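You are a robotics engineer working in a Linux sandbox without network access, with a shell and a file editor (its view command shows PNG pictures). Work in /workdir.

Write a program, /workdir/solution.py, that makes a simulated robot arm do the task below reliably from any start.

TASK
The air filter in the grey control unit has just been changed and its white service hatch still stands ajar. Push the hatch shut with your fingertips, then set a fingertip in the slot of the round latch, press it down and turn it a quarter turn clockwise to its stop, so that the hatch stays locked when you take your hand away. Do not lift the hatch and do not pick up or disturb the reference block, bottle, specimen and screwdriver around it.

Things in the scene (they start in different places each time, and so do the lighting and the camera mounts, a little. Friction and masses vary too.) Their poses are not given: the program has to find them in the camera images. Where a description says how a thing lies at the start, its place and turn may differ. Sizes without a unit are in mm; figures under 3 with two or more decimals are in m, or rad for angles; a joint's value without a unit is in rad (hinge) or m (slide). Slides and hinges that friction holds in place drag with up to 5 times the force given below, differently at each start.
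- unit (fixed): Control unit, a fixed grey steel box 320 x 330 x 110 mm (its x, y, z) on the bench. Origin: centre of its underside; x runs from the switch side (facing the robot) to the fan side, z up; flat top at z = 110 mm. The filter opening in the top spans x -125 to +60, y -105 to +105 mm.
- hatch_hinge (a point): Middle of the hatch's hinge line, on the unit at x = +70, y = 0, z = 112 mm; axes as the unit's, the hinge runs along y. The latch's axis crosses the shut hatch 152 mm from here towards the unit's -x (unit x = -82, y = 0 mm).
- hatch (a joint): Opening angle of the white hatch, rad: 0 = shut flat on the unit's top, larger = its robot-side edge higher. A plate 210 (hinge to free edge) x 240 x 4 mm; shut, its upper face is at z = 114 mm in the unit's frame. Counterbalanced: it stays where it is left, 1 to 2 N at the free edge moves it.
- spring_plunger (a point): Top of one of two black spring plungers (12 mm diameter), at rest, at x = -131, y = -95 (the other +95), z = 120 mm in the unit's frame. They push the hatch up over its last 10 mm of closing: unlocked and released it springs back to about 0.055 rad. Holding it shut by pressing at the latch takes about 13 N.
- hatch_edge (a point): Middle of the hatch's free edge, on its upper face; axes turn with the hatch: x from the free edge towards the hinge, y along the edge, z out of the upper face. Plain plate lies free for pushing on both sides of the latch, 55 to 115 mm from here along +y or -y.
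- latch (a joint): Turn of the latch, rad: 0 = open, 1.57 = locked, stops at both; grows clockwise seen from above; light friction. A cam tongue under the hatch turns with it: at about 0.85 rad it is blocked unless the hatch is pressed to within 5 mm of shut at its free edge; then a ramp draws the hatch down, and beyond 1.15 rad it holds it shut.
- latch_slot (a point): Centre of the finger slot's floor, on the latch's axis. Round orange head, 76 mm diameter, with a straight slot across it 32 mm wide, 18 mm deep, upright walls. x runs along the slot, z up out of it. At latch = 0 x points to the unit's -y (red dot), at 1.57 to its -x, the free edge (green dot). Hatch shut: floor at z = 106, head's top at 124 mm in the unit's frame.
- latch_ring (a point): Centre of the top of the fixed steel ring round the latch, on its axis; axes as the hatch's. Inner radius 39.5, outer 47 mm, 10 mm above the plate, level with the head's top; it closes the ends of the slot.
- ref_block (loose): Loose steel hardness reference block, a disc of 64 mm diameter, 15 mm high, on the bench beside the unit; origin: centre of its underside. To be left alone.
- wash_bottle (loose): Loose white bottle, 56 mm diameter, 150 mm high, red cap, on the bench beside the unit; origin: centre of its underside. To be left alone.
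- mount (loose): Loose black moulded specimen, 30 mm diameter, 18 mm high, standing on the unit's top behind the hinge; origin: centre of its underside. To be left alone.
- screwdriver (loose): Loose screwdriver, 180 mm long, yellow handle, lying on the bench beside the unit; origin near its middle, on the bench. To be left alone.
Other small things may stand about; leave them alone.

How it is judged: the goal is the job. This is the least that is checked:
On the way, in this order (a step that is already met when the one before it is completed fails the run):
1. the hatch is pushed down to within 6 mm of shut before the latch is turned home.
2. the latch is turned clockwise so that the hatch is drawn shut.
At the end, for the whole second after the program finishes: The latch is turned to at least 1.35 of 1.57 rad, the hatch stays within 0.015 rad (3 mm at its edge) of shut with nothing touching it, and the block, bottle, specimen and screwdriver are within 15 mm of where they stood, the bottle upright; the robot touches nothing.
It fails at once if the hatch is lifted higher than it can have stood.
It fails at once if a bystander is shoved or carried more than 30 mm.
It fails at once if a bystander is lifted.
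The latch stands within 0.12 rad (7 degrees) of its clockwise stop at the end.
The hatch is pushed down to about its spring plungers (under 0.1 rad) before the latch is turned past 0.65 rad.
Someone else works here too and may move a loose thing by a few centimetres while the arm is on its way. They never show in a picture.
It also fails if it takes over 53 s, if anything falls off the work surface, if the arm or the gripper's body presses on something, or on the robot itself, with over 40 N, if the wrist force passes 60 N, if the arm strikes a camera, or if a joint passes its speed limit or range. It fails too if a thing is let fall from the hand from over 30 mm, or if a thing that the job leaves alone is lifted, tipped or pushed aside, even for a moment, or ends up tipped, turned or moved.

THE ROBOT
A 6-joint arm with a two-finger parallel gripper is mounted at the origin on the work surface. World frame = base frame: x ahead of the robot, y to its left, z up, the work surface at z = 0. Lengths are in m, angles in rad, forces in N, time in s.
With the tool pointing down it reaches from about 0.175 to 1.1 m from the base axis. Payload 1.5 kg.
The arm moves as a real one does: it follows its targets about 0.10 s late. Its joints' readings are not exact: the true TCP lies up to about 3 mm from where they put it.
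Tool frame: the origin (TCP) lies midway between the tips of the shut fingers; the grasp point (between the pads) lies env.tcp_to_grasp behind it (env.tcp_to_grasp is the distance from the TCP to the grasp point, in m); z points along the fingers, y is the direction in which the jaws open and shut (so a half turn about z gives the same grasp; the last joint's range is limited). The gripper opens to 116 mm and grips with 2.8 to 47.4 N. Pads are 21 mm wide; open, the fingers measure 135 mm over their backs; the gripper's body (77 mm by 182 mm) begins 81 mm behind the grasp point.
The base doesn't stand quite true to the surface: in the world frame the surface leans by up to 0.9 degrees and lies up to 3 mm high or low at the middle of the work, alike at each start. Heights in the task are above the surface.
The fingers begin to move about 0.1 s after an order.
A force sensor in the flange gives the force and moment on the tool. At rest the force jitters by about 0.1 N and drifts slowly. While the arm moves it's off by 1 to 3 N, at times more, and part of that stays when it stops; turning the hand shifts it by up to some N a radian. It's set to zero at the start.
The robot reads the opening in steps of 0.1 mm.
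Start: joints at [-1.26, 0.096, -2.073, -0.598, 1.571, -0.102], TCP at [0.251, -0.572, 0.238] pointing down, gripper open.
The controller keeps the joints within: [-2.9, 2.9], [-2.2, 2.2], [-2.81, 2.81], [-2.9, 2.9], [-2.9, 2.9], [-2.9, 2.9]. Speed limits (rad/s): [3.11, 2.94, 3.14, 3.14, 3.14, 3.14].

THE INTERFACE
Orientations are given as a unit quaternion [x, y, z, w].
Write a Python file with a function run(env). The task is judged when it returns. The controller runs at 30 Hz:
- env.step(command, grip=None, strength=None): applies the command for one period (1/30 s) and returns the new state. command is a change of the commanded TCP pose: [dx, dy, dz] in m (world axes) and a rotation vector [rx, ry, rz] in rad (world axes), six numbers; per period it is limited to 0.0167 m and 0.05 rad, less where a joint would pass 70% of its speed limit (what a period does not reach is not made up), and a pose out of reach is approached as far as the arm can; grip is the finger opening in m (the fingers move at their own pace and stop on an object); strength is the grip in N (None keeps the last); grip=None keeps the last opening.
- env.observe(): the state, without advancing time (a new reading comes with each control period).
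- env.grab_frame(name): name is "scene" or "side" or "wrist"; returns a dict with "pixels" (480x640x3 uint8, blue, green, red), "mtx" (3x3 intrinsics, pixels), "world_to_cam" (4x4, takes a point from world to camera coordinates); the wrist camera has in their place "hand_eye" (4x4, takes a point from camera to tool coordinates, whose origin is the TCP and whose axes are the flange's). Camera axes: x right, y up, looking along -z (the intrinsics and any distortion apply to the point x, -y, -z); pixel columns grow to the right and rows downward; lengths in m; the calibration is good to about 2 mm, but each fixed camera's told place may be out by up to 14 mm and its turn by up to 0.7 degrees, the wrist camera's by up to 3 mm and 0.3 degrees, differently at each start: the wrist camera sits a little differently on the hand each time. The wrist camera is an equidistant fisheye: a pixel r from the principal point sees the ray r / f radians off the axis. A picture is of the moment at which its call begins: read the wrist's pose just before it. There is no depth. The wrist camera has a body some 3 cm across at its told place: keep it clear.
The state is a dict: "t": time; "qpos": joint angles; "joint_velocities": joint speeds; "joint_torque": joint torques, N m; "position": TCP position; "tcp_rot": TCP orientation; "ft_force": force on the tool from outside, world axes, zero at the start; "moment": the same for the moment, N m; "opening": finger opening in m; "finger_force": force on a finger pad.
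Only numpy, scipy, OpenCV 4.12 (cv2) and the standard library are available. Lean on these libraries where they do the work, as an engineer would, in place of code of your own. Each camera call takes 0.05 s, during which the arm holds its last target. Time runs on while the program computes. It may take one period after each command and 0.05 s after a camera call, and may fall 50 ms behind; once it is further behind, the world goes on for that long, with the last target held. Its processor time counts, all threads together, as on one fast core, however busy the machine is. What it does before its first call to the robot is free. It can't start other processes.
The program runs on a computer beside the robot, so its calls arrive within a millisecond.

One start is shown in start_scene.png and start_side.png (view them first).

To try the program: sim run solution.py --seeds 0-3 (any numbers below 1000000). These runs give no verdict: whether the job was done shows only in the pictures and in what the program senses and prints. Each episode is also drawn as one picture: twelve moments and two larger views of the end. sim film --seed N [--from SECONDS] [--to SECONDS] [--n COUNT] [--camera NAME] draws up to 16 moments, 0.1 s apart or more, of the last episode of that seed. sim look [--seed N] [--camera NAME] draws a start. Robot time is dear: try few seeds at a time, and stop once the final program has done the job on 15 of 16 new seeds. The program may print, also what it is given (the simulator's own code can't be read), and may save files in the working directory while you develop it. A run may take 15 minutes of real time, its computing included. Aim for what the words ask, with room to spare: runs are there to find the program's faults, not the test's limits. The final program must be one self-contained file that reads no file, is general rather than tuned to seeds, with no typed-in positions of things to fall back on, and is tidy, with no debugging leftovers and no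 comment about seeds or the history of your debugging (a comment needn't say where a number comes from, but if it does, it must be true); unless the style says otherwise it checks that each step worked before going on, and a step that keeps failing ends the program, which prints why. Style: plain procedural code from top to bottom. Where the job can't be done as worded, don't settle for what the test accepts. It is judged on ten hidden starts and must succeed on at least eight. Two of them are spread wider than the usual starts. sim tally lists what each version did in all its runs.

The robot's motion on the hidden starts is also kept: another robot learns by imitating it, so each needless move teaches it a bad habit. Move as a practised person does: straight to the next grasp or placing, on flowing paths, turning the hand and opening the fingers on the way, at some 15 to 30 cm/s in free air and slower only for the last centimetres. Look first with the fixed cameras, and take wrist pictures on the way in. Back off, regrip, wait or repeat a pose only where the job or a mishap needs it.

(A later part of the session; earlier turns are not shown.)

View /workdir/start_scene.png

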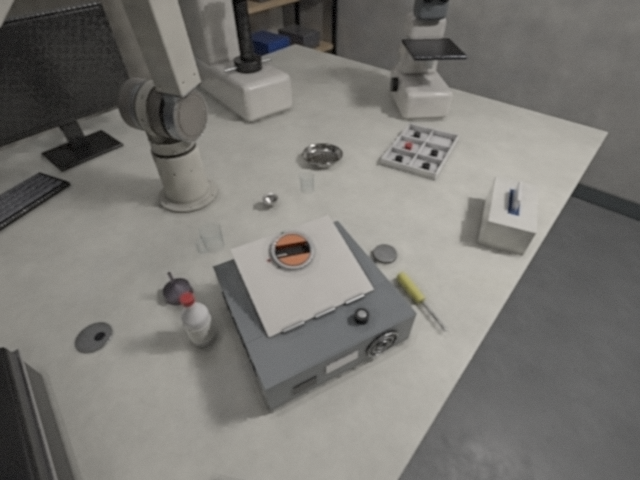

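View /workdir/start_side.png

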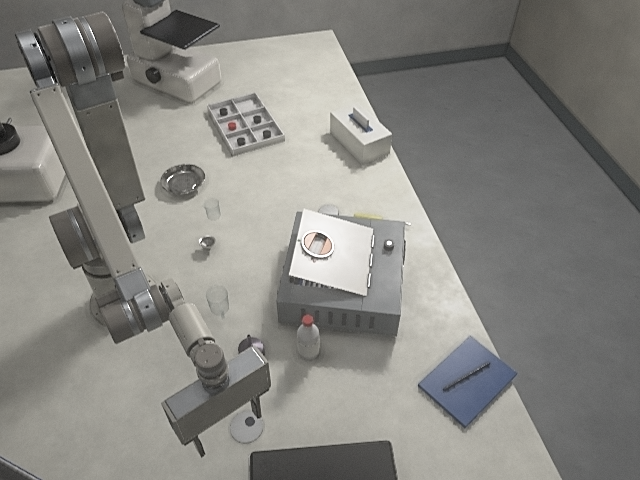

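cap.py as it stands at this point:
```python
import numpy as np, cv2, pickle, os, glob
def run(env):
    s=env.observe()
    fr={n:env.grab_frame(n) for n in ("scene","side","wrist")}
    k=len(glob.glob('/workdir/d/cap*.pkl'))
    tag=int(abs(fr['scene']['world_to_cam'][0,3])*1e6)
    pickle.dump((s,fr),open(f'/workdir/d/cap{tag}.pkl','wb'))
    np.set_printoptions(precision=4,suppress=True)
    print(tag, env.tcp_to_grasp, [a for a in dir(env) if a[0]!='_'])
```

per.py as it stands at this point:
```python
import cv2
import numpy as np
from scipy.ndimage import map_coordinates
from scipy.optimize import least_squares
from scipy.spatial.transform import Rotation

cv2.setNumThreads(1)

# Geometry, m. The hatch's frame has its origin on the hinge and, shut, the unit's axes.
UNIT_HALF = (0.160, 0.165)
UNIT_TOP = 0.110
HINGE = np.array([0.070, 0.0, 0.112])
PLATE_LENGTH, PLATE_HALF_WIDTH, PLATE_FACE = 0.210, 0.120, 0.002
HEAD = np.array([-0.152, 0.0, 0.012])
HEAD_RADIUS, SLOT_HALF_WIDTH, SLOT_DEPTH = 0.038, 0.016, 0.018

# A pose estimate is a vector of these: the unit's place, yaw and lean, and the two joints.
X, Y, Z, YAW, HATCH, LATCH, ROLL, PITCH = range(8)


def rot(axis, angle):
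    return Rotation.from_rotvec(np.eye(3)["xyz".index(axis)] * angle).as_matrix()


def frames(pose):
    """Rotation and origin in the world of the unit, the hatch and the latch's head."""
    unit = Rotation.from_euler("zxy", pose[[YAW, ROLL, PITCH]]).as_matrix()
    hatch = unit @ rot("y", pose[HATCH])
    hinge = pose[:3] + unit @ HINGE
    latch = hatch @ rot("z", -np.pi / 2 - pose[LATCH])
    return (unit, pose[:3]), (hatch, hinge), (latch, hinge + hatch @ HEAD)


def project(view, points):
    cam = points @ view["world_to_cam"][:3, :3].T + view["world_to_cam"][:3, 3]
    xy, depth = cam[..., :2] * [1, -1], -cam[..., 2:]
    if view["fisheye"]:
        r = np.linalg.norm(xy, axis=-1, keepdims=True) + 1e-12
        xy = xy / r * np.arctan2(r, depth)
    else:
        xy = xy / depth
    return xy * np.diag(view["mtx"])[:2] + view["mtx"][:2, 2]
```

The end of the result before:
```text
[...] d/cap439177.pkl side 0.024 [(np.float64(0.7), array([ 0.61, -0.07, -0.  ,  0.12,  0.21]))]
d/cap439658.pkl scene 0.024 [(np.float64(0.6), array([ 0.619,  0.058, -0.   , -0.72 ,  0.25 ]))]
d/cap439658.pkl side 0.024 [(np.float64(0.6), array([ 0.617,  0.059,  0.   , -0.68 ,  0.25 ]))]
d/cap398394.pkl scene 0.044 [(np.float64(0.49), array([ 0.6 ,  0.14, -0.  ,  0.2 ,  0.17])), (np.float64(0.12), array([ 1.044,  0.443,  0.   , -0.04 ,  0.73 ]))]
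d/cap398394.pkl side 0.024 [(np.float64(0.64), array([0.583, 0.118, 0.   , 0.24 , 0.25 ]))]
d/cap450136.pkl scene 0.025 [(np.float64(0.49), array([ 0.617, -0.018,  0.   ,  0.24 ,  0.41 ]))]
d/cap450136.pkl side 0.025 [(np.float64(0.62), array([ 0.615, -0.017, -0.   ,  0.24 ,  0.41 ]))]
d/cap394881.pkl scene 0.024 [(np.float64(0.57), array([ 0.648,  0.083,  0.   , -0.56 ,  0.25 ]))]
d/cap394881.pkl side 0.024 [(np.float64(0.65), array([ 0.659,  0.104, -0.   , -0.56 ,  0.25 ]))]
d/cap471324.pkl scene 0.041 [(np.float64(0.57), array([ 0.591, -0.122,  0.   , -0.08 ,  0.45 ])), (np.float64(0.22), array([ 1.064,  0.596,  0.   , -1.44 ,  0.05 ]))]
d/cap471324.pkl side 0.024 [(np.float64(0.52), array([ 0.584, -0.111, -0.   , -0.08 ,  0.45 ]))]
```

```bash
cd /workdir; (cat per.py; sed -n '3,/^np.set_print/p' t1.py; cat <<'E'
import pickle
from scipy.interpolate import CubicHermiteSpline
def run(env):
    s=env.observe()
    o=[search(dict(env.grab_frame(c),fisheye=False))[0][1] for c in('scene','side')]
    pose=np.mean(o,0); head=frames(pose)[2][1]
    R0=Rotation.from_quat(s['tcp_rot']).as_matrix()
    cmd=np.array([*s['position'],np.arctan2(R0[1,0],R0[0,0])]); vel=np.zeros(4)
    shots=[];log=[]
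    def shot():
        s=env.observe(); f=env.grab_frame('wrist'); shots.append((s,f)); 
    def move(goal,T,v1,grip=None):
        nonlocal cmd,vel
        n=int(T*30); sp=CubicHermiteSpline([0,n/30],[cmd,goal],[vel,v1])
        for i in range(1,n+1):
            q=sp(i/30); d=q-cmd; cmd=q
            s=env.step([*d[:3],0,0,d[3]],grip=grip); log.append((s,cmd.copy()))
        vel=np.array(v1,float)
    move(np.array([*(head+[0,-.04,.14]),pose[YAW]-.1]),2.6,[0,.15,-.06,.3]); shot()
    move(np.array([*(head+[0,0,.09]),pose[YAW]]),.5,[0,0,-.12,0]); shot()
    move(np.array([*(head+[0,0,.05]),pose[YAW]]),.6,[0,0,0,0]); move(cmd,.5,vel); shot()
    move(cmd,1.5,vel,grip=.04); shot()
    pickle.dump((pose,shots,log),open(f'/workdir/d/h{int(pose[0]*1e4)}.pkl','wb'))
    for s,c in log[::4]:
        R=Rotation.from_quat(s['tcp_rot']).as_matrix()
        if pose[YAW]>.5: print(round(s['t'],2),(s['position']-c[:3])*1e3,R[:,2],round(np.arctan2(R[1,0],R[0,0])-c[3],3),s['ft_force'],s['moment'],s['opening'])
    print(pose,s['qpos'])
E
) > hov.py; sim run hov.py --seeds 1,3,4,7
python3 - <<'E'
import pickle,glob,cv2,numpy as np
rows=[np.hstack([f['pixels'] for s,f in pickle.load(open(p,'rb'))[1][:3]]) for p in sorted(glob.glob('d/h*.pkl'))]
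cv2.imwrite('d/w.png',np.vstack(rows))
cv2.imwrite('d/w2.png',cv2.resize(pickle.load(open(sorted(glob.glob('d/h*.pkl'))[0],'rb'))[1][3][1]['pixels'],None,fx=2,fy=2,interpolation=cv2.INTER_CUBIC))
E
```

View /workdir/d/w.png

View /workdir/d/w2.png

```text
seed 1: ran (7.3 s)
  peaks (forces smoothed over 0.04 s; joint_speed as a share of its limit): {'wrist_N': 1.0, 'joint_speed': 0.18}
  printed:
    0.13 [-0.13  -0.186 -0.058] [-0.     0.002 -1.   ] -0.001 [ 0.002  0.04  -0.136] [-0.008 -0.014 -0.016] 0.116064
    0.27 [-3.052 -4.497 -1.332] [-0.     0.001 -1.   ] -0.015 [-0.372  0.274 -0.381] [-0.017  0.017  0.002] 0.116064
    0.4 [ -5.804 -11.175  -0.865] [ 0.001 -0.003 -1.   ] -0.029 [ 0.196 -0.317  0.912] [-0.033  0.017  0.007] 0.116064
    0.53 [ -7.524 -12.861  -1.773] [ 0.001 -0.002 -1.   ] -0.04 [-1.081  0.771  0.432] [-0.013  0.017  0.003] 0.116064
    0.67 [ -8.81  -14.402  -2.621] [ 0.    -0.001 -1.   ] -0.049 [-0.085  0.556 -1.168] [-0.009  0.003  0.007] 0.116064
    0.8 [-10.024 -16.511  -3.093] [ 0.    -0.001 -1.   ] -0.057 [ 0.121 -0.263 -0.208] [-0.004 -0.003  0.003] 0.116064
    0.93 [-11.251 -18.722  -3.431] [ 0.    -0.001 -1.   ] -0.065 [-0.6    0.775 -0.794] [-0.009 -0.001  0.018] 0.116064
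    1.07 [-12.316 -20.639  -3.651] [ 0.001 -0.001 -1.   ] -0.071 [ 0.073  0.628 -0.267] [ 0.011 -0.008  0.02 ] 0.116064
    1.2 [-13.1   -22.194  -3.698] [ 0.001 -0.001 -1.   ] -0.076 [ 0.859  1.24  -0.411] [ 0.002 -0.021  0.03 ] 0.116064
    1.33 [-13.588 -23.388  -3.567] [ 0.001 -0.001 -1.   ] -0.08 [1.957 1.114 0.9  ] [ 0.008 -0.016  0.041] 0.116064
    1.47 [-13.778 -24.219  -3.276] [ 0.001 -0.001 -1.   ] -0.082 [ 2.132  2.643 -1.015] [ 0.018 -0.012  0.043] 0.116064
    1.6 [-13.659 -24.691  -2.808] [ 0.001 -0.001 -1.   ] -0.083 [ 0.587  3.564 -1.118] [ 0.    -0.011  0.054] 0.116064
    1.73 [-13.228 -24.794  -2.179] [ 0.002 -0.002 -1.   ] -0.082 [ 1.005  3.612 -0.257] [ 0.028 -0.018  0.048] 0.116064
    1.87 [-12.612 -24.431  -1.627] [ 0.002 -0.001 -1.   ] -0.079 [1.34  3.444 2.668] [0.005 0.005 0.06 ] 0.116064
    2.0 [-12.6   -23.104  -2.477] [-0.  0. -1.] -0.075 [ 1.552  3.662 -0.173] [ 0.013 -0.012  0.06 ] 0.116064
    2.13 [-12.998 -21.197  -4.246] [-0.004  0.003 -1.   ] -0.07 [-0.261  5.509 -0.385] [ 0.038 -0.013  0.087] 0.116064
    2.27 [-12.594 -19.479  -3.754] [-0.005  0.003 -1.   ] -0.063 [1.892 3.806 0.521] [ 0.052 -0.034  0.042] 0.116064
    2.4 [-11.002 -17.907  -0.051] [-0.003  0.001 -1.   ] -0.055 [1.368 3.837 1.283] [ 0.056 -0.03   0.057] 0.116064
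    2.53 [-10.063 -15.644   1.248] [-0.007  0.003 -1.   ] -0.045 [ 0.26   5.528 -0.202] [0.058 0.003 0.081] 0.116064
    2.67 [ -5.601 -14.077   5.819] [-0.003  0.001 -1.   ] -0.034 [0.6   4.831 0.767] [ 0.066 -0.005  0.067] 0.116064
    2.85 [-1.122 -9.917  9.838] [ 0.002 -0.001 -1.   ] -0.021 [0.992 4.19  0.822] [ 0.012 -0.007  0.077] 0.116064
    2.98 [ -0.211 -10.117  11.921] [ 0.003 -0.001 -1.   ] -0.024 [-0.121  4.941  0.033] [ 0.071 -0.014  0.078] 0.116064
    3.12 [-0.428 -6.007 11.41 ] [-0.  0. -1.] -0.016 [1.729 5.216 0.438] [ 0.061 -0.012  0.062] 0.116064
    3.25 [-0.295 -1.761 11.407] [-0.001  0.    -1.   ] -0.005 [ 1.582  6.012 -0.804] [ 0.069 -0.015  0.108] 0.116064
    3.43 [-0.352 -0.103  9.49 ] [-0.002  0.    -1.   ] 0.001 [0.723 5.397 0.926] [ 0.052 -0.014  0.083] 0.116064
    3.57 [ 0.46  -0.239  9.237] [ 0.001 -0.    -1.   ] 0.001 [-0.023  4.984 -0.489] [ 0.053 -0.008  0.086] 0.116064
    3.7 [-0.36  -0.103  5.455] [-0.002  0.    -1.   ] 0.001 [ 0.333  5.08  -1.289] [0.04  0.003 0.108] 0.116064
    3.83 [-0.257 -0.122  2.773] [-0.002  0.    -1.   ] 0.001 [ 0.137  5.662 -0.716] [ 0.066 -0.003  0.086] 0.116064
    3.97 [-0.067 -0.153  0.569] [-0.001  0.    -1.   ] 0.001 [0.696 5.369 0.416] [ 0.041 -0.019  0.072] 0.116064
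    4.1 [ 0.12  -0.186  0.605] [-0.  0. -1.] 0.001 [-0.021  5.671 -0.015] [ 0.058 -0.016  0.108] 0.116064
    4.23 [ 0.121 -0.186  0.604] [-0.  0. -1.] 0.001 [0.212 5.24  0.474] [ 0.07  -0.001  0.103] 0.116064
    4.37 [ 0.121 -0.182  0.602] [-0.  0. -1.] 0.001 [0.103 5.485 0.338] [ 0.035 -0.022  0.085] 0.116064
    4.55 [ 0.124 -0.185  0.609] [-0.  0. -1.] 0.001 [0.012 5.746 0.166] [ 0.057 -0.016  0.101] 0.116064
    4.68 [ 0.123 -0.182  0.604] [-0.  0. -1.] 0.001 [0.287 6.073 0.17 ] [ 0.046 -0.024  0.071] 0.103968
    4.82 [ 0.122 -0.186  0.606] [-0.  0. -1.] 0.001 [0.22  6.036 0.047] [0.059 0.003 0.085] 0.086832
    4.95 [ 0.121 -0.183  0.607] [-0.  0. -1.] 0.001 [0.212 5.521 0.295] [ 0.055 -0.007  0.078] 0.069264
    5.08 [ 0.124 -0.185  0.609] [-0.  0. -1.] 0.001 [0.005 5.99  0.292] [ 0.049 -0.018  0.083] 0.051840000000000004
    5.22 [ 0.123 -0.183  0.606] [-0.  0. -1.] 0.001 [0.004 5.677 0.367] [ 0.046 -0.021  0.1  ] 0.040896
    5.35 [ 0.125 -0.185  0.606] [-0.  0. -1.] 0.001 [0.099 5.703 0.065] [ 0.043 -0.011  0.107] 0.040032
    5.48 [ 0.119 -0.184  0.601] [-0.  0. -1.] 0.001 [0.023 5.994 0.069] [ 0.042 -0.006  0.103] 0.040032
    5.62 [ 0.122 -0.184  0.607] [-0.  0. -1.] 0.001 [0.037 5.665 0.327] [0.036 0.013 0.081] 0.040032
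    5.75 [ 0.121 -0.18   0.604] [-0.  0. -1.] 0.001 [0.156 5.844 0.204] [ 0.057 -0.008  0.096] 0.040032
    5.88 [ 0.123 -0.184  0.604] [-0.  0. -1.] 0.001 [-0.068  5.76   0.234] [0.058 0.009 0.089] 0.040032
    [0.572 0.02  0.    0.6   0.25  0.    0.    0.   ] [-0.169 -0.107 -2.341 -0.663  1.571 -0.77 ]
seed 3: ran (7.3 s)
  peaks (forces smoothed over 0.04 s; joint_speed as a share of its limit): {'wrist_N': 0.85, 'joint_speed': 0.13}
  printed:
    [ 0.563 -0.168 -0.     0.04   0.47   0.     0.     0.   ] [-0.448 -0.109 -2.267 -0.587  1.571 -0.488]
seed 4: ran (7.3 s)
  peaks (forces smoothed over 0.04 s; joint_speed as a share of its limit): {'wrist_N': 0.99, 'joint_speed': 0.21}
  printed:
    [ 0.65  0.    0.   -0.34  0.49  0.    0.    0.  ] [-0.075  0.026 -2.133 -0.587  1.571  0.264]
seed 7: ran (7.3 s)
  peaks (forces smoothed over 0.04 s; joint_speed as a share of its limit): {'wrist_N': 1.06, 'joint_speed': 0.24}
  printed:
    [ 0.618  0.059  0.    -0.7    0.25   0.     0.     0.   ] [ 0.075  0.026 -2.215 -0.669  1.571  0.774]
seed 1 drawn, picture: /workdir/pics/film_16_1.png
seed 3 drawn, picture: /workdir/pics/film_16_3.png
seed 4 drawn, picture: /workdir/pics/film_16_4.png
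seed 7 drawn, picture: /workdir/pics/film_16_7.png
4 run
```

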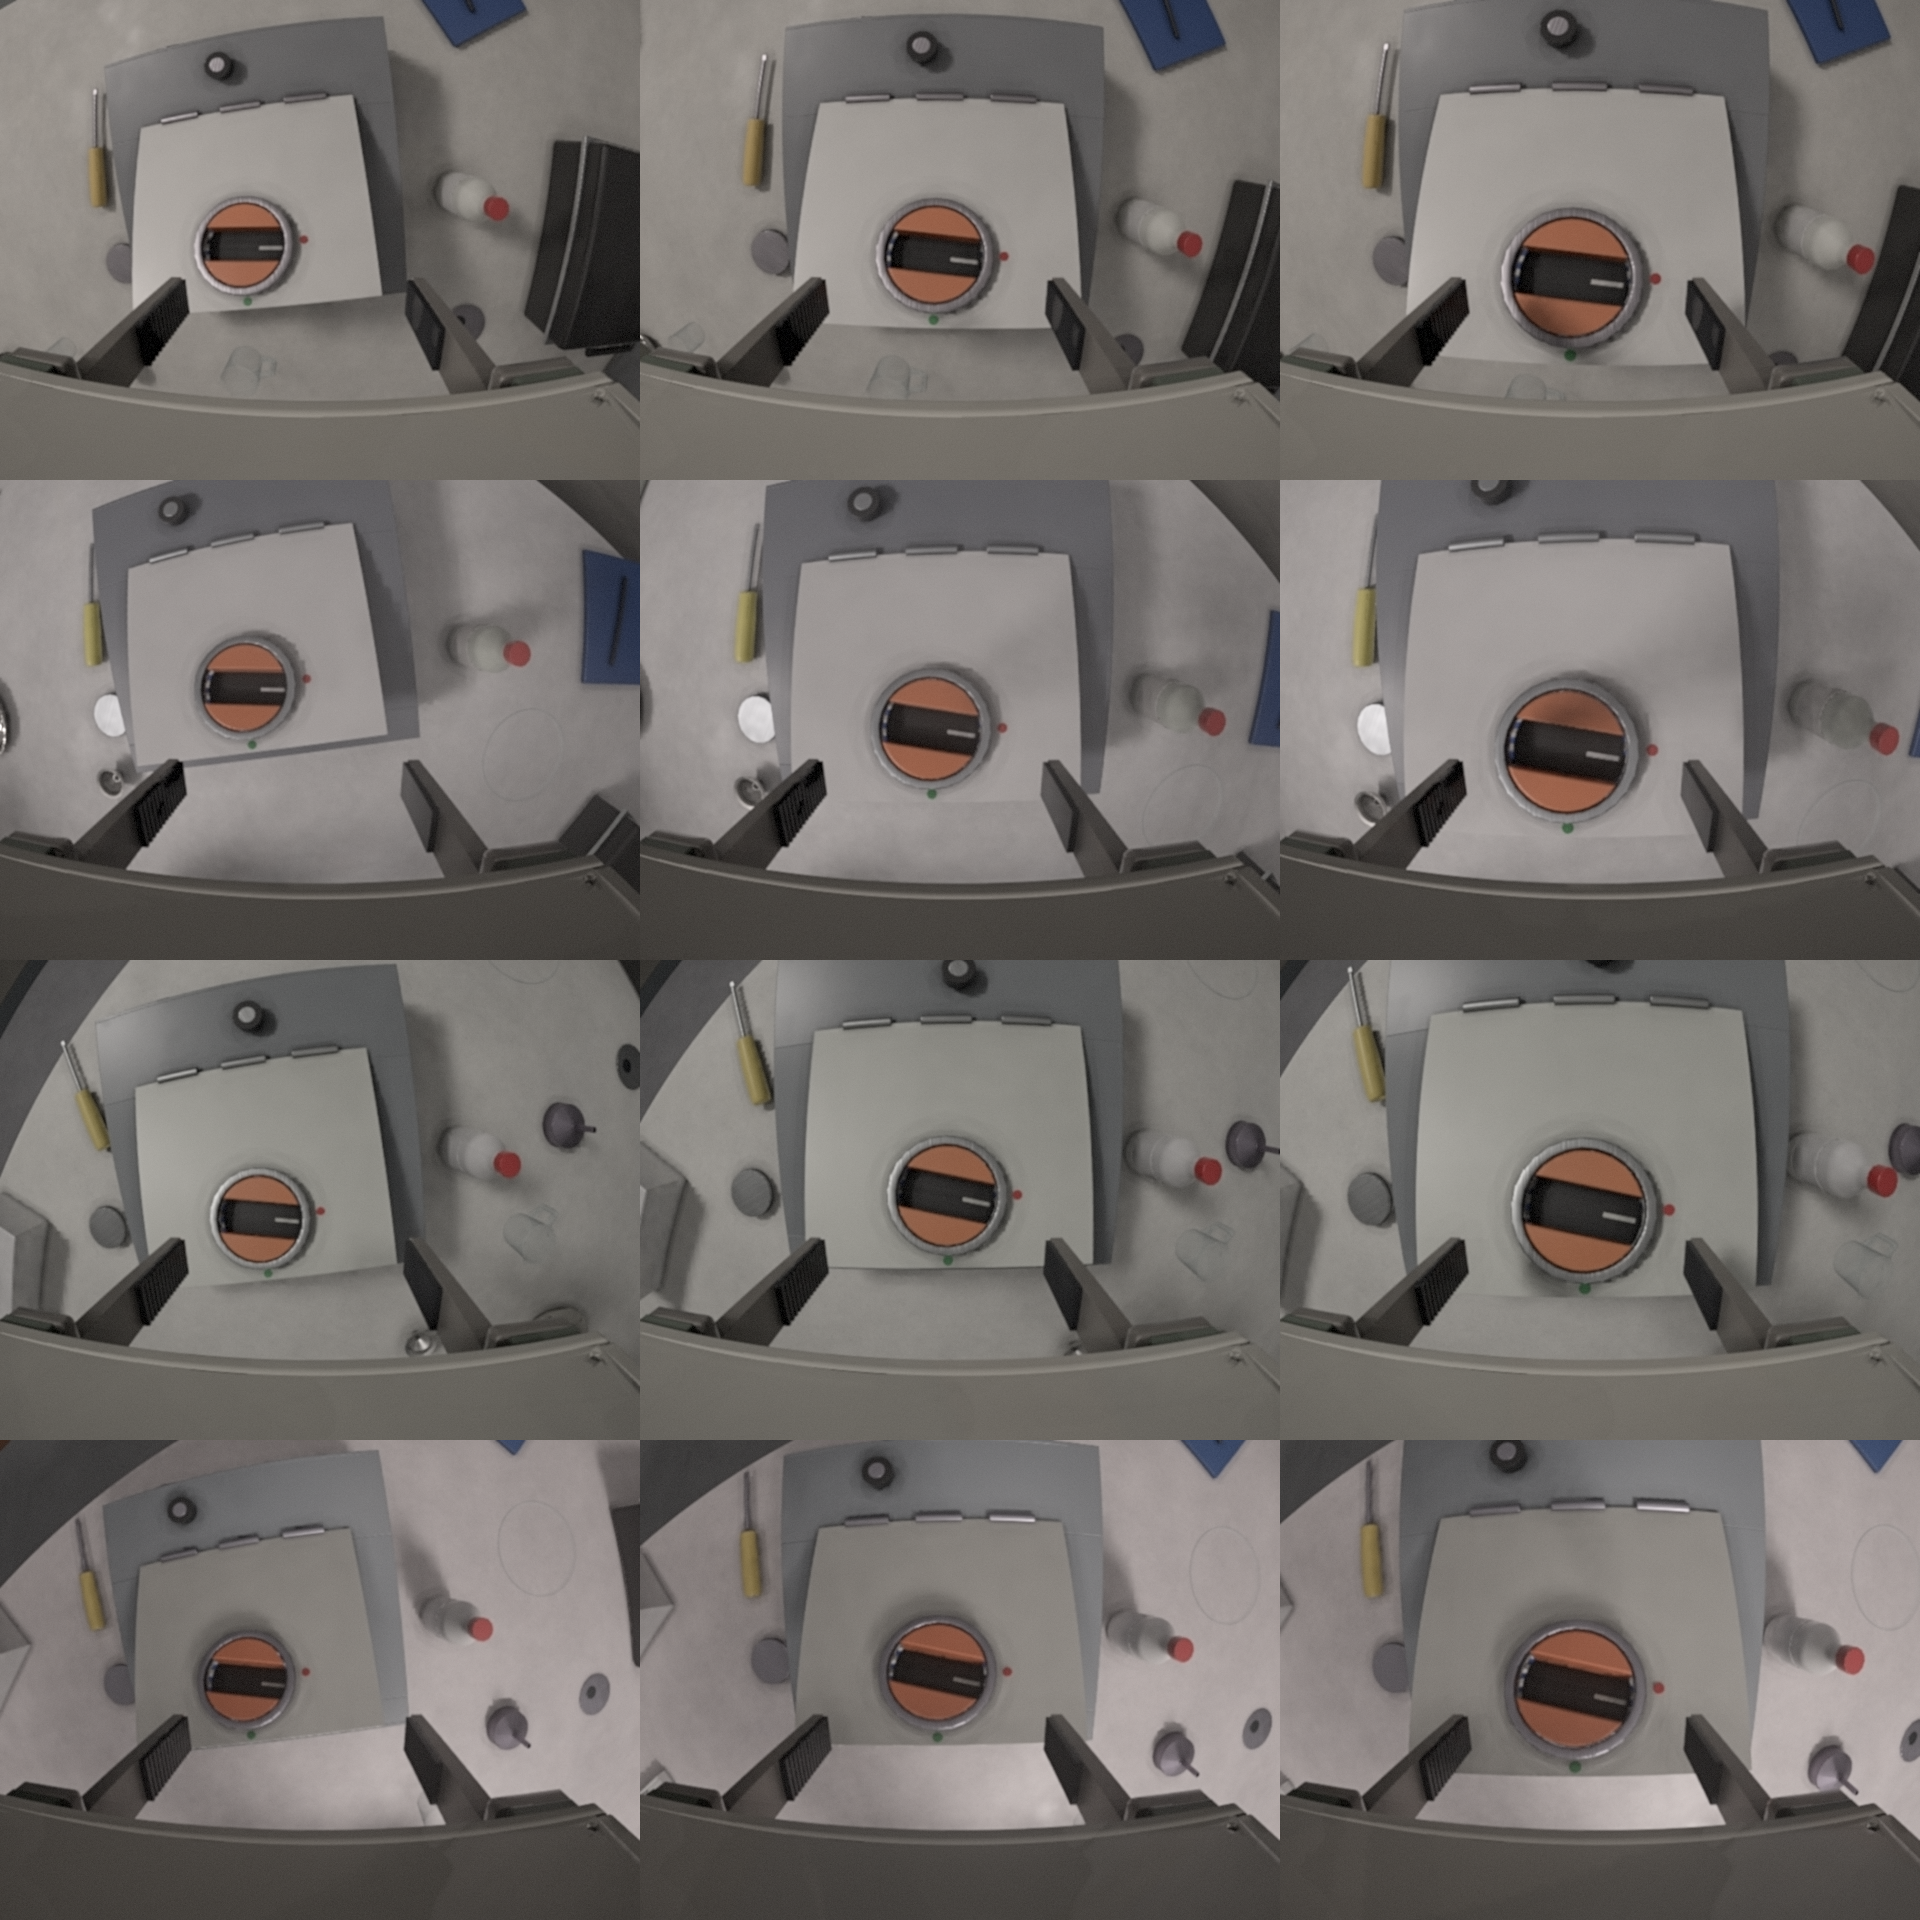

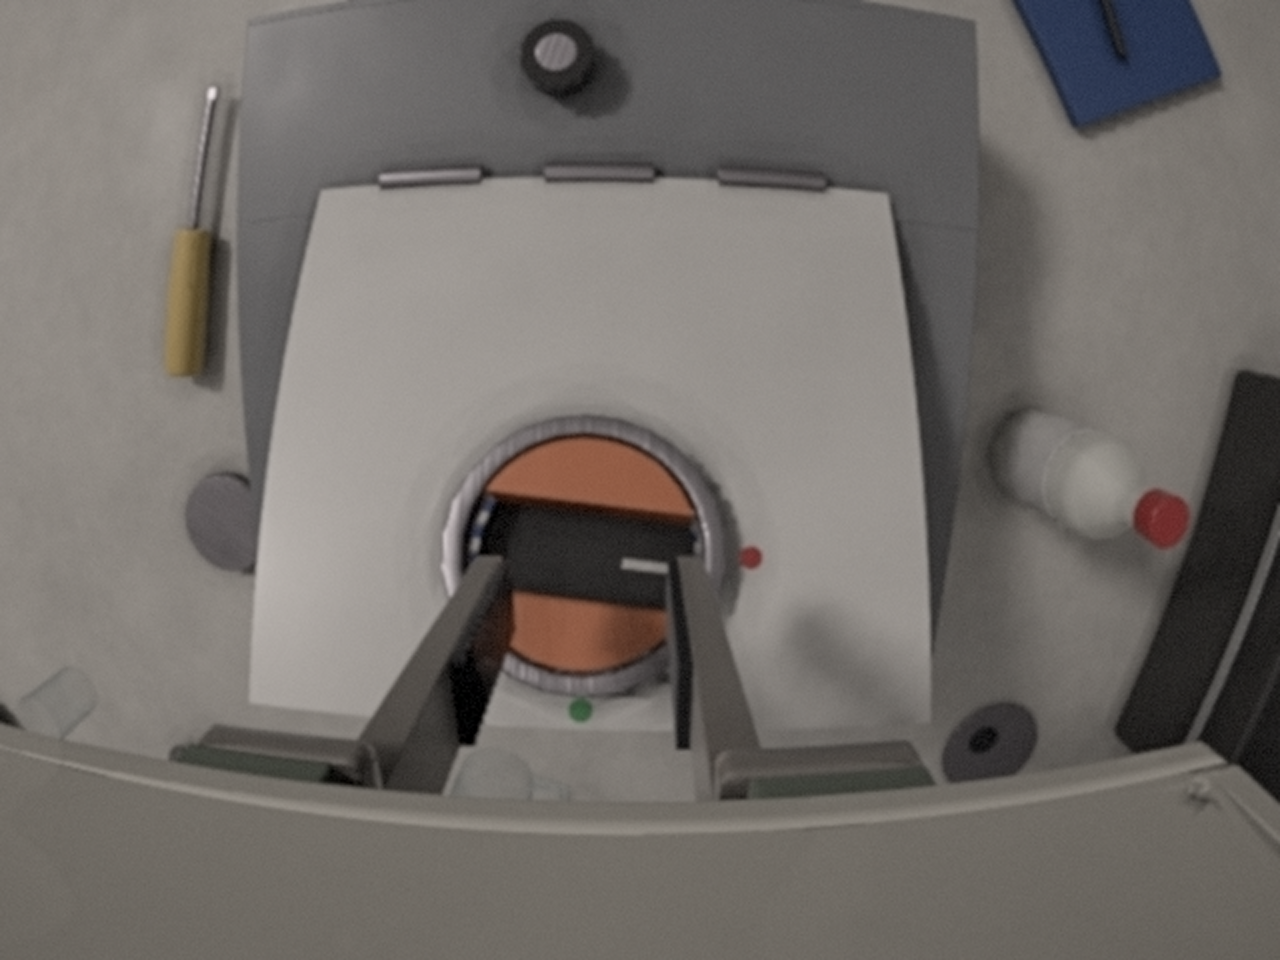

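```bash
cd /workdir; cat > per.py <<'E'
"""Push the control unit's service hatch shut and lock its quarter-turn latch.

The open fingers straddle the latch and push the hatch down along its arc. They then
narrow, enter the slot lengthwise, press the hatch home and turn the latch to its stop.
"""
import cv2
import numpy as np
from scipy.interpolate import CubicHermiteSpline
from scipy.spatial.transform import Rotation

# Geometry in m. The hatch's frame lies on the hinge and, when shut, has the unit's axes.
UNIT_HALF_LENGTH, UNIT_HALF_WIDTH, UNIT_TOP = 0.160, 0.165, 0.110
HINGE = np.array([0.070, 0.0, 0.112])
PLATE_LENGTH, PLATE_HALF_WIDTH, PLATE_FACE = 0.210, 0.120, 0.002
HEAD = np.array([-0.152, 0.0, 0.012])
HEAD_RADIUS, SLOT_HALF_WIDTH, SLOT_DEPTH = 0.038, 0.016, 0.018
HATCH_SPRUNG, LATCH_STOP = 0.055, 1.57

# A pose is a vector: the unit's place and yaw, the two joints, and the bench's lean.
X, Y, Z, YAW, HATCH, LATCH, ROLL, PITCH = range(8)


class StepFailed(Exception):
    """A step did not work; the message says why."""


# ---------------------------------------------------------------- model

def rot(axis, angle):
    return cv2.Rodrigues(np.eye(3)["xyz".index(axis)] * angle)[0]


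def frames(pose):
    """(rotation, origin) in the world of the unit, the hatch and the top of the latch."""
    unit = rot("x", pose[ROLL]) @ rot("y", pose[PITCH]) @ rot("z", pose[YAW])
    hatch = unit @ rot("y", pose[HATCH])
    hinge = pose[:3] + unit @ HINGE
    latch = hatch @ rot("z", -np.pi / 2 - pose[LATCH])
    return (unit, pose[:3]), (hatch, hinge), (latch, hinge + hatch @ HEAD)


def edge(start, end, count):
    """Samples along a line, each a point and a neighbour that gives the direction."""
    start, end = np.array(start), np.array(end)
    share = (np.arange(count)[:, None] + [0.5, 0.55]) / count
    return start + share[..., None] * (end - start)


def outline(x0, x1, half_width, z, count):
    corners = [(x0, -half_width, z), (x1, -half_width, z), (x1, half_width, z), (x0, half_width, z)]
    return np.vstack([edge(corners[i - 1], corners[i], count) for i in range(4)])


def rim(first, last, count):
    angle = np.linspace(first, last, count)[:, None] + [0.0, 0.02]
    return HEAD_RADIUS * np.dstack([np.cos(angle), np.sin(angle), 0 * angle])


UNIT_EDGES = outline(-UNIT_HALF_LENGTH, UNIT_HALF_LENGTH, UNIT_HALF_WIDTH, UNIT_TOP, 16)
PLATE_EDGES = outline(-PLATE_LENGTH, 0.0, PLATE_HALF_WIDTH, PLATE_FACE, 16)
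RIM_EDGES = np.vstack([rim(0.55, np.pi - 0.55, 20), rim(np.pi + 0.55, 2 * np.pi - 0.55, 20)])
SLOT_EDGE = edge((-0.028, SLOT_HALF_WIDTH, 0.0), (0.028, SLOT_HALF_WIDTH, 0.0), 20)


# ---------------------------------------------------------------- vision

def take_view(env, name):
    state = env.observe()
    view = dict(env.grab_frame(name), fisheye=name == "wrist")
    if view["fisheye"]:
        tool = np.eye(4)
        tool[:3, :3] = Rotation.from_quat(state["tcp_rot"]).as_matrix()
        tool[:3, 3] = state["position"]
        view["world_to_cam"] = np.linalg.inv(tool @ view["hand_eye"])
    return view


def project(view, points):
    cam = points @ view["world_to_cam"][:3, :3].T + view["world_to_cam"][:3, 3]
    xy, depth = cam[..., :2] * [1, -1], -cam[..., 2:]
    if view["fisheye"]:
        radius = np.linalg.norm(xy, axis=-1, keepdims=True) + 1e-12
        xy = xy / radius * np.arctan2(radius, depth)
    else:
        xy = xy / depth
    return xy * np.diag(view["mtx"])[:2] + view["mtx"][:2, 2]


def back_project(view, pixel, height):
    """The world point at the given height that a pixel sees."""
    xy = (pixel - view["mtx"][:2, 2]) / np.diag(view["mtx"])[:2]
    if view["fisheye"]:
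        angle = np.linalg.norm(xy) + 1e-12
        xy = xy * np.tan(angle) / angle
    cam = np.linalg.inv(view["world_to_cam"])
    ray = cam[:3, :3] @ [xy[0], -xy[1], -1.0]
    return cam[:3, 3] + ray * (height - cam[2, 3]) / ray[2]


def sample(image, pixels):
    return cv2.remap(image, pixels.astype(np.float32), None, cv2.INTER_LINEAR,
                     borderMode=cv2.BORDER_REPLICATE)


def edge_pixels(view, edges):
    """Where edge samples fall in the picture, and their unit normals there."""
    ends = project(view, edges)
    along = ends[..., 1, :] - ends[..., 0, :]
    return ends[..., 0, :], along[..., ::-1] * [-1, 1] / np.linalg.norm(along, axis=-1, keepdims=True)


def orange_blobs(view, min_saturation):
    """Centres of the patches in a fixed camera's picture that could be the latch's head."""
    hsv = cv2.cvtColor(cv2.GaussianBlur(view["pixels"], (3, 3), 0), cv2.COLOR_BGR2HSV)
    mask = cv2.inRange(hsv, (5, min_saturation, 50), (14, 255, 255))
    mask = cv2.morphologyEx(mask, cv2.MORPH_OPEN, np.ones((3, 3), np.uint8))
    mask = cv2.morphologyEx(mask, cv2.MORPH_CLOSE, np.ones((19, 19), np.uint8))
    _, _, stats, centres = cv2.connectedComponentsWithStats(mask)
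    area = stats[:, cv2.CC_STAT_AREA]
    return centres[(area > 120) & (area < 2500)]


def search_view(view, min_saturation):
    """Best (score, pose) in a fixed view: every yaw and hatch angle about every orange patch."""
    grey = np.log(cv2.cvtColor(view["pixels"], cv2.COLOR_BGR2GRAY).astype(np.float32) + 20)
    grey = cv2.GaussianBlur(grey, (0, 0), 1.8)
    gx, gy = cv2.Sobel(grey, -1, 1, 0, scale=1 / 8), cv2.Sobel(grey, -1, 0, 1, scale=1 / 8)
    direction = np.dstack([gx, gy]) / (np.hypot(gx, gy)[..., None] + 0.01)
    yaws = np.arange(-1.6, 1.6, 0.04)
    turns = np.array([rot("z", yaw) for yaw in yaws])
    best = (0.0, None)
    for blob in orange_blobs(view, min_saturation):
        for angle in np.arange(0.05, 0.95, 0.04):
            tilt = rot("y", angle)
            head = HINGE + tilt @ HEAD
            anchor = back_project(view, blob, head[2])
            edges = np.vstack([UNIT_EDGES, PLATE_EDGES @ tilt.T + HINGE])[::2] - head
            edges = (edges.reshape(-1, 3) @ turns.transpose(0, 2, 1)).reshape(len(yaws), -1, 2, 3)
            pixels, normals = edge_pixels(view, edges + anchor)
            seen = sample(direction, pixels)
            across = np.abs((seen * normals).sum(-1))
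            along = np.abs(seen[..., 0] * normals[..., 1] - seen[..., 1] * normals[..., 0])
            scores = (across - along).mean(1)
            i = scores.argmax()
            if scores[i] > best[0]:
                best = (scores[i], np.r_[anchor - turns[i] @ head, yaws[i], angle, 0, 0, 0])
    return best


def find_unit(env):
    """Rough pose from the two fixed cameras."""
    views = [take_view(env, name) for name in ("scene", "side")]
    for min_saturation in (60, 35):
        found = sorted((search_view(view, min_saturation) for view in views), key=lambda f: -f[0])
        poses = [pose for score, pose in found if score > 0.33]
        if poses:
            agreeing = [p for p in poses if np.linalg.norm(p[:2] - poses[0][:2]) < 0.05
                        and abs(p[YAW] - poses[0][YAW]) < 0.15]
            return np.mean(agreeing, axis=0)
    raise StepFailed("the fixed cameras do not show the unit and its latch")


def centre_on_head(view, pose):
    """Shift the pose onto the orange head in a wrist view and roughly read the slot's turn."""
    axes, head = frames(pose)[2]
    centre, aside = project(view, np.array([head, head + 0.07 * axes[:, 0]]))
    near = np.zeros(view["pixels"].shape[:2], np.uint8)
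    cv2.circle(near, tuple(centre.round().astype(int).tolist()), int(np.linalg.norm(aside - centre)), 1, -1)
    blue, _, red = cv2.split(cv2.blur(view["pixels"], (3, 3)))
    orange = cv2.subtract(red, blue) * near
    if not near.any() or orange.max() < 20:
        raise StepFailed("the wrist camera does not show the latch")
    level = cv2.threshold(orange[near > 0], 0, 1, cv2.THRESH_OTSU)[0]
    count, labels, stats, _ = cv2.connectedComponentsWithStats((orange > level).astype(np.uint8))
    area = stats[1:, cv2.CC_STAT_AREA]
    halves = np.isin(labels, 1 + np.flatnonzero(area > 0.15 * area.max()))
    middle = np.array(cv2.minEnclosingCircle(cv2.findNonZero(halves.astype(np.uint8)))[0])
    pose = pose.copy()
    pose[:3] += back_project(view, middle, head[2]) - head

    slot = np.vstack([SLOT_EDGE[:, 0] * [1, share, 1] for share in (-0.8, 0.0, 0.8)])
    turns = np.arange(-0.2, LATCH_STOP + 0.25, 0.05)
    (_, _), (hatch, _), (_, head) = frames(pose)
    points = np.array([slot @ (hatch @ rot("z", -np.pi / 2 - turn)).T for turn in turns]) + head
    in_slot = sample(orange, project(view, points)).mean(1)
    pose[LATCH] = turns[in_slot < in_slot.min() + 1.0].mean()
    return pose


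def fit_wrist_view(view, pose):
    """Refine the pose by laying the model's edges on those of a wrist view."""
    pose = centre_on_head(view, pose)
    prior = np.r_[pose[:ROLL], 0.0, 0.0]
    spread = np.array([0.02, 0.02, 0.006, 0.1, 0.1, 0.2, 0.005, 0.005])
    red = cv2.GaussianBlur(view["pixels"][..., 2].astype(np.float32), (0, 0), 1.0)

    # Only the slot's edge on the camera's side is sharp: at the other its wall shows.
    eye = np.linalg.inv(view["world_to_cam"])[:3, 3]
    axes, head = frames(pose)[2]
    side = 1 if (eye - head) @ axes[:, 1] > 0 else -1
    parts = (UNIT_EDGES, PLATE_EDGES, np.vstack([RIM_EDGES, SLOT_EDGE * side]))
    on_latch = np.repeat([False, False, True], [len(part) for part in parts])

    def world_edges(p):
        return np.vstack([part @ axes.T + origin for part, (axes, origin) in zip(parts, frames(p))])

    for reach in (12, 8, 5, 3, 3):
        pixels, normals = edge_pixels(view, world_edges(pose))
        offsets = np.arange(-reach, reach + 0.25, 0.5)
        slope = np.gradient(sample(red, pixels[:, None] + offsets[:, None] * normals[:, None]), axis=1)
        slope = np.where(on_latch[:, None], -slope, np.abs(slope))
        peak = slope.argmax(1)
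        found = ((slope.max(1) > 1.0) & (peak > 0) & (peak < len(offsets) - 1)
                 & (pixels > 0).all(1) & (pixels < red.shape[::-1]).all(1))
        targets = pixels + offsets[peak, None] * normals

        def residuals(p):
            miss = ((project(view, world_edges(p)[:, 0]) - targets) * normals).sum(1)
            return np.r_[miss[found], (p - prior) / spread]

        pose = least_squares(residuals, pose, loss="cauchy", f_scale=reach / 5, x_scale=spread, max_nfev=4).x

    matched = np.zeros(len(found), bool)
    matched[found] = np.abs(residuals(pose)[:-len(pose)]) < 1.5
    view["dbg"] = (pixels, targets, found, matched, on_latch)
    if matched[on_latch].mean() < 0.5 or matched[~on_latch].mean() < 0.25:
        raise StepFailed("the model does not match the wrist picture")
    return pose
E
sed -i 's/^from scipy.spatial/from scipy.optimize import least_squares\nfrom scipy.spatial/' per.py
cat > t2.py <<'E'
from per import *
import pickle,glob,os,time,sys
np.set_printoptions(precision=4,suppress=True,linewidth=150)
class E:
    def __init__(s,st,f): s.st=st; s.f=f
    def observe(s): return s.st
    def grab_frame(s,n): return s.f[n]
def draw(v):
    im=v['pixels'].copy()
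    if 'dbg' in v:
        px,t,fo,m,ol=v['dbg']
        for p,f_,m_ in zip(px,fo,m): cv2.circle(im,tuple((p*16).astype(int).tolist()),20,(0,255,0) if m_ else (0,0,255) if f_ else (255,0,0),-1,cv2.LINE_AA,4)
    return im
if __name__=='__main__':
  for f in sorted(glob.glob('d/cap*.pkl'),key=os.path.getmtime):
    s,fr=pickle.load(open(f,'rb')); t=time.time()
    print(find_unit(E(s,fr))[:5],time.time()-t,[[round(search_view(take_view(E(s,fr),c),ms)[0],2) for c in('scene','side')] for ms in (60,35)])
  rows=[]
  for f in sorted(glob.glob('d/h*.pkl')):
    pose,shots,log=pickle.load(open(f,'rb')); print(pose); r=[]
    for s,fr in shots[:3]:
        v=take_view(E(s,{'wrist':fr}),'wrist'); t=time.process_time()
        p=fit_wrist_view(v,pose); m,ol=v['dbg'][3:]
        print('  ',p,frames(p)[2][1],round(time.process_time()-t,3),m[ol].mean().round(2),m[~ol].mean().round(2)); r.append(draw(v))
    rows.append(np.hstack(r))
  cv2.imwrite('d/w.png',np.vstack(rows))
E
OMP_NUM_THREADS=1 OPENBLAS_NUM_THREADS=1 python3 t2.py
```

View /workdir/d/w.png

```text
[ 0.5669  0.0204 -0.      0.62    0.27  ] 0.08734536170959473 [[np.float64(0.54), np.float64(0.77)], [np.float64(0.54), np.float64(0.77)]]
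[ 0.587  -0.0306 -0.     -0.48    0.27  ] 0.0740213394165039 [[np.float64(0.51), np.float64(0.65)], [np.float64(0.51), np.float64(0.65)]]
[ 0.5714  0.0641 -0.     -0.16    0.35  ] 0.0733492374420166 [[np.float64(0.56), np.float64(0.53)], [np.float64(0.56), np.float64(0.53)]]
[ 0.6271  0.0109 -0.     -0.4     0.29  ] 0.07327818870544434 [[np.float64(0.58), np.float64(0.73)], [np.float64(0.58), np.float64(0.72)]]
[ 0.5634 -0.1666 -0.      0.02    0.47  ] 0.07553529739379883 [[np.float64(0.56), np.float64(0.63)], [np.float64(0.51), np.float64(0.62)]]
[ 0.6498  0.004  -0.     -0.32    0.49  ] 0.10293149948120117 [[np.float64(0.52), np.float64(0.61)], [np.float64(0.52), np.float64(0.61)]]
[ 0.5979 -0.0731  0.      0.14    0.23  ] 0.07122039794921875 [[np.float64(0.53), np.float64(0.7)], [np.float64(0.49), np.float64(0.71)]]
[ 0.6171  0.0606  0.     -0.68    0.27  ] 0.07432293891906738 [[np.float64(0.6), np.float64(0.59)], [np.float64(0.6), np.float64(0.59)]]
[0.5892 0.1306 0.     0.24   0.23  ] 0.09901738166809082 [[np.float64(0.56), np.float64(0.67)], [np.float64(0.56), np.float64(0.67)]]
[ 0.6135 -0.0151  0.      0.24    0.41  ] 0.07202792167663574 [[np.float64(0.47), np.float64(0.63)], [np.float64(0.47), np.float64(0.62)]]
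[ 0.6502  0.0955 -0.     -0.54    0.27  ] 0.07043933868408203 [[np.float64(0.59), np.float64(0.62)], [np.float64(0.59), np.float64(0.63)]]
[ 0.5862 -0.1125  0.     -0.08    0.43  ] 0.09847879409790039 [[np.float64(0.5), np.float64(0.55)], [np.float64(0.5), np.float64(0.54)]]
[ 0.5635 -0.1684 -0.      0.04    0.47    0.      0.      0.    ]
   [ 0.5576 -0.1634  0.0038  0.0193  0.488   0.1033  0.0106 -0.0036] [ 0.4983 -0.1665  0.1974] 0.035 0.97 0.79
   [ 0.5589 -0.1637  0.0026  0.0214  0.502   0.1086  0.0064 -0.0142] [ 0.4987 -0.1662  0.1974] 0.036 1.0 0.73
   [ 0.5589 -0.1638  0.0029  0.0208  0.4936  0.1016  0.0065 -0.0107] [ 0.4987 -0.1662  0.1968] 0.033 1.0 0.59
[0.572  0.0198 0.     0.6    0.25   0.     0.     0.    ]
   [ 0.5656  0.026   0.0036  0.6076  0.2993  0.1719  0.0062 -0.0086] [ 0.5053 -0.016   0.1711] 0.035 1.0 0.74
   [ 0.566   0.0256  0.0043  0.6071  0.2893  0.1672  0.0038 -0.0101] [ 0.5049 -0.0162  0.1704] 0.029 1.0 0.59
   [ 0.5645  0.0242  0.0027  0.5849  0.2983  0.1537 -0.      0.    ] [ 0.5047 -0.0154  0.1709] 0.024 0.82 0.31
[ 0.6182  0.0585  0.     -0.7     0.25    0.      0.      0.    ]
   [ 0.6259  0.0501  0.0047 -0.6966  0.2586  0.212   0.0108 -0.0099] [0.5677 0.0958 0.1671] 0.036 0.98 0.83
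   [ 0.6276  0.0487  0.0039 -0.6951  0.2728  0.2143 -0.0004 -0.0184] [0.5684 0.0956 0.1673] 0.035 1.0 0.69
   [ 0.6263  0.0497  0.0044 -0.6959  0.2628  0.2163  0.007  -0.0074] [0.5685 0.0958 0.1674] 0.032 1.0 0.57
[ 0.6497  0.      0.     -0.34    0.49    0.      0.      0.    ]
   [ 0.6651 -0.      0.0018 -0.3351  0.4824  0.2324  0.0102 -0.0111] [0.6072 0.0174 0.1945] 0.031 1.0 0.74
Traceback (most recent call last):
  File "/workdir/t2.py", line 23, in <module>
    p=fit_wrist_view(v,pose); m,ol=v['dbg'][3:]
  File "/workdir/per.py", line 228, in fit_wrist_view
    raise StepFailed("the model does not match the wrist picture")
per.StepFailed: the model does not match the wrist picture
```

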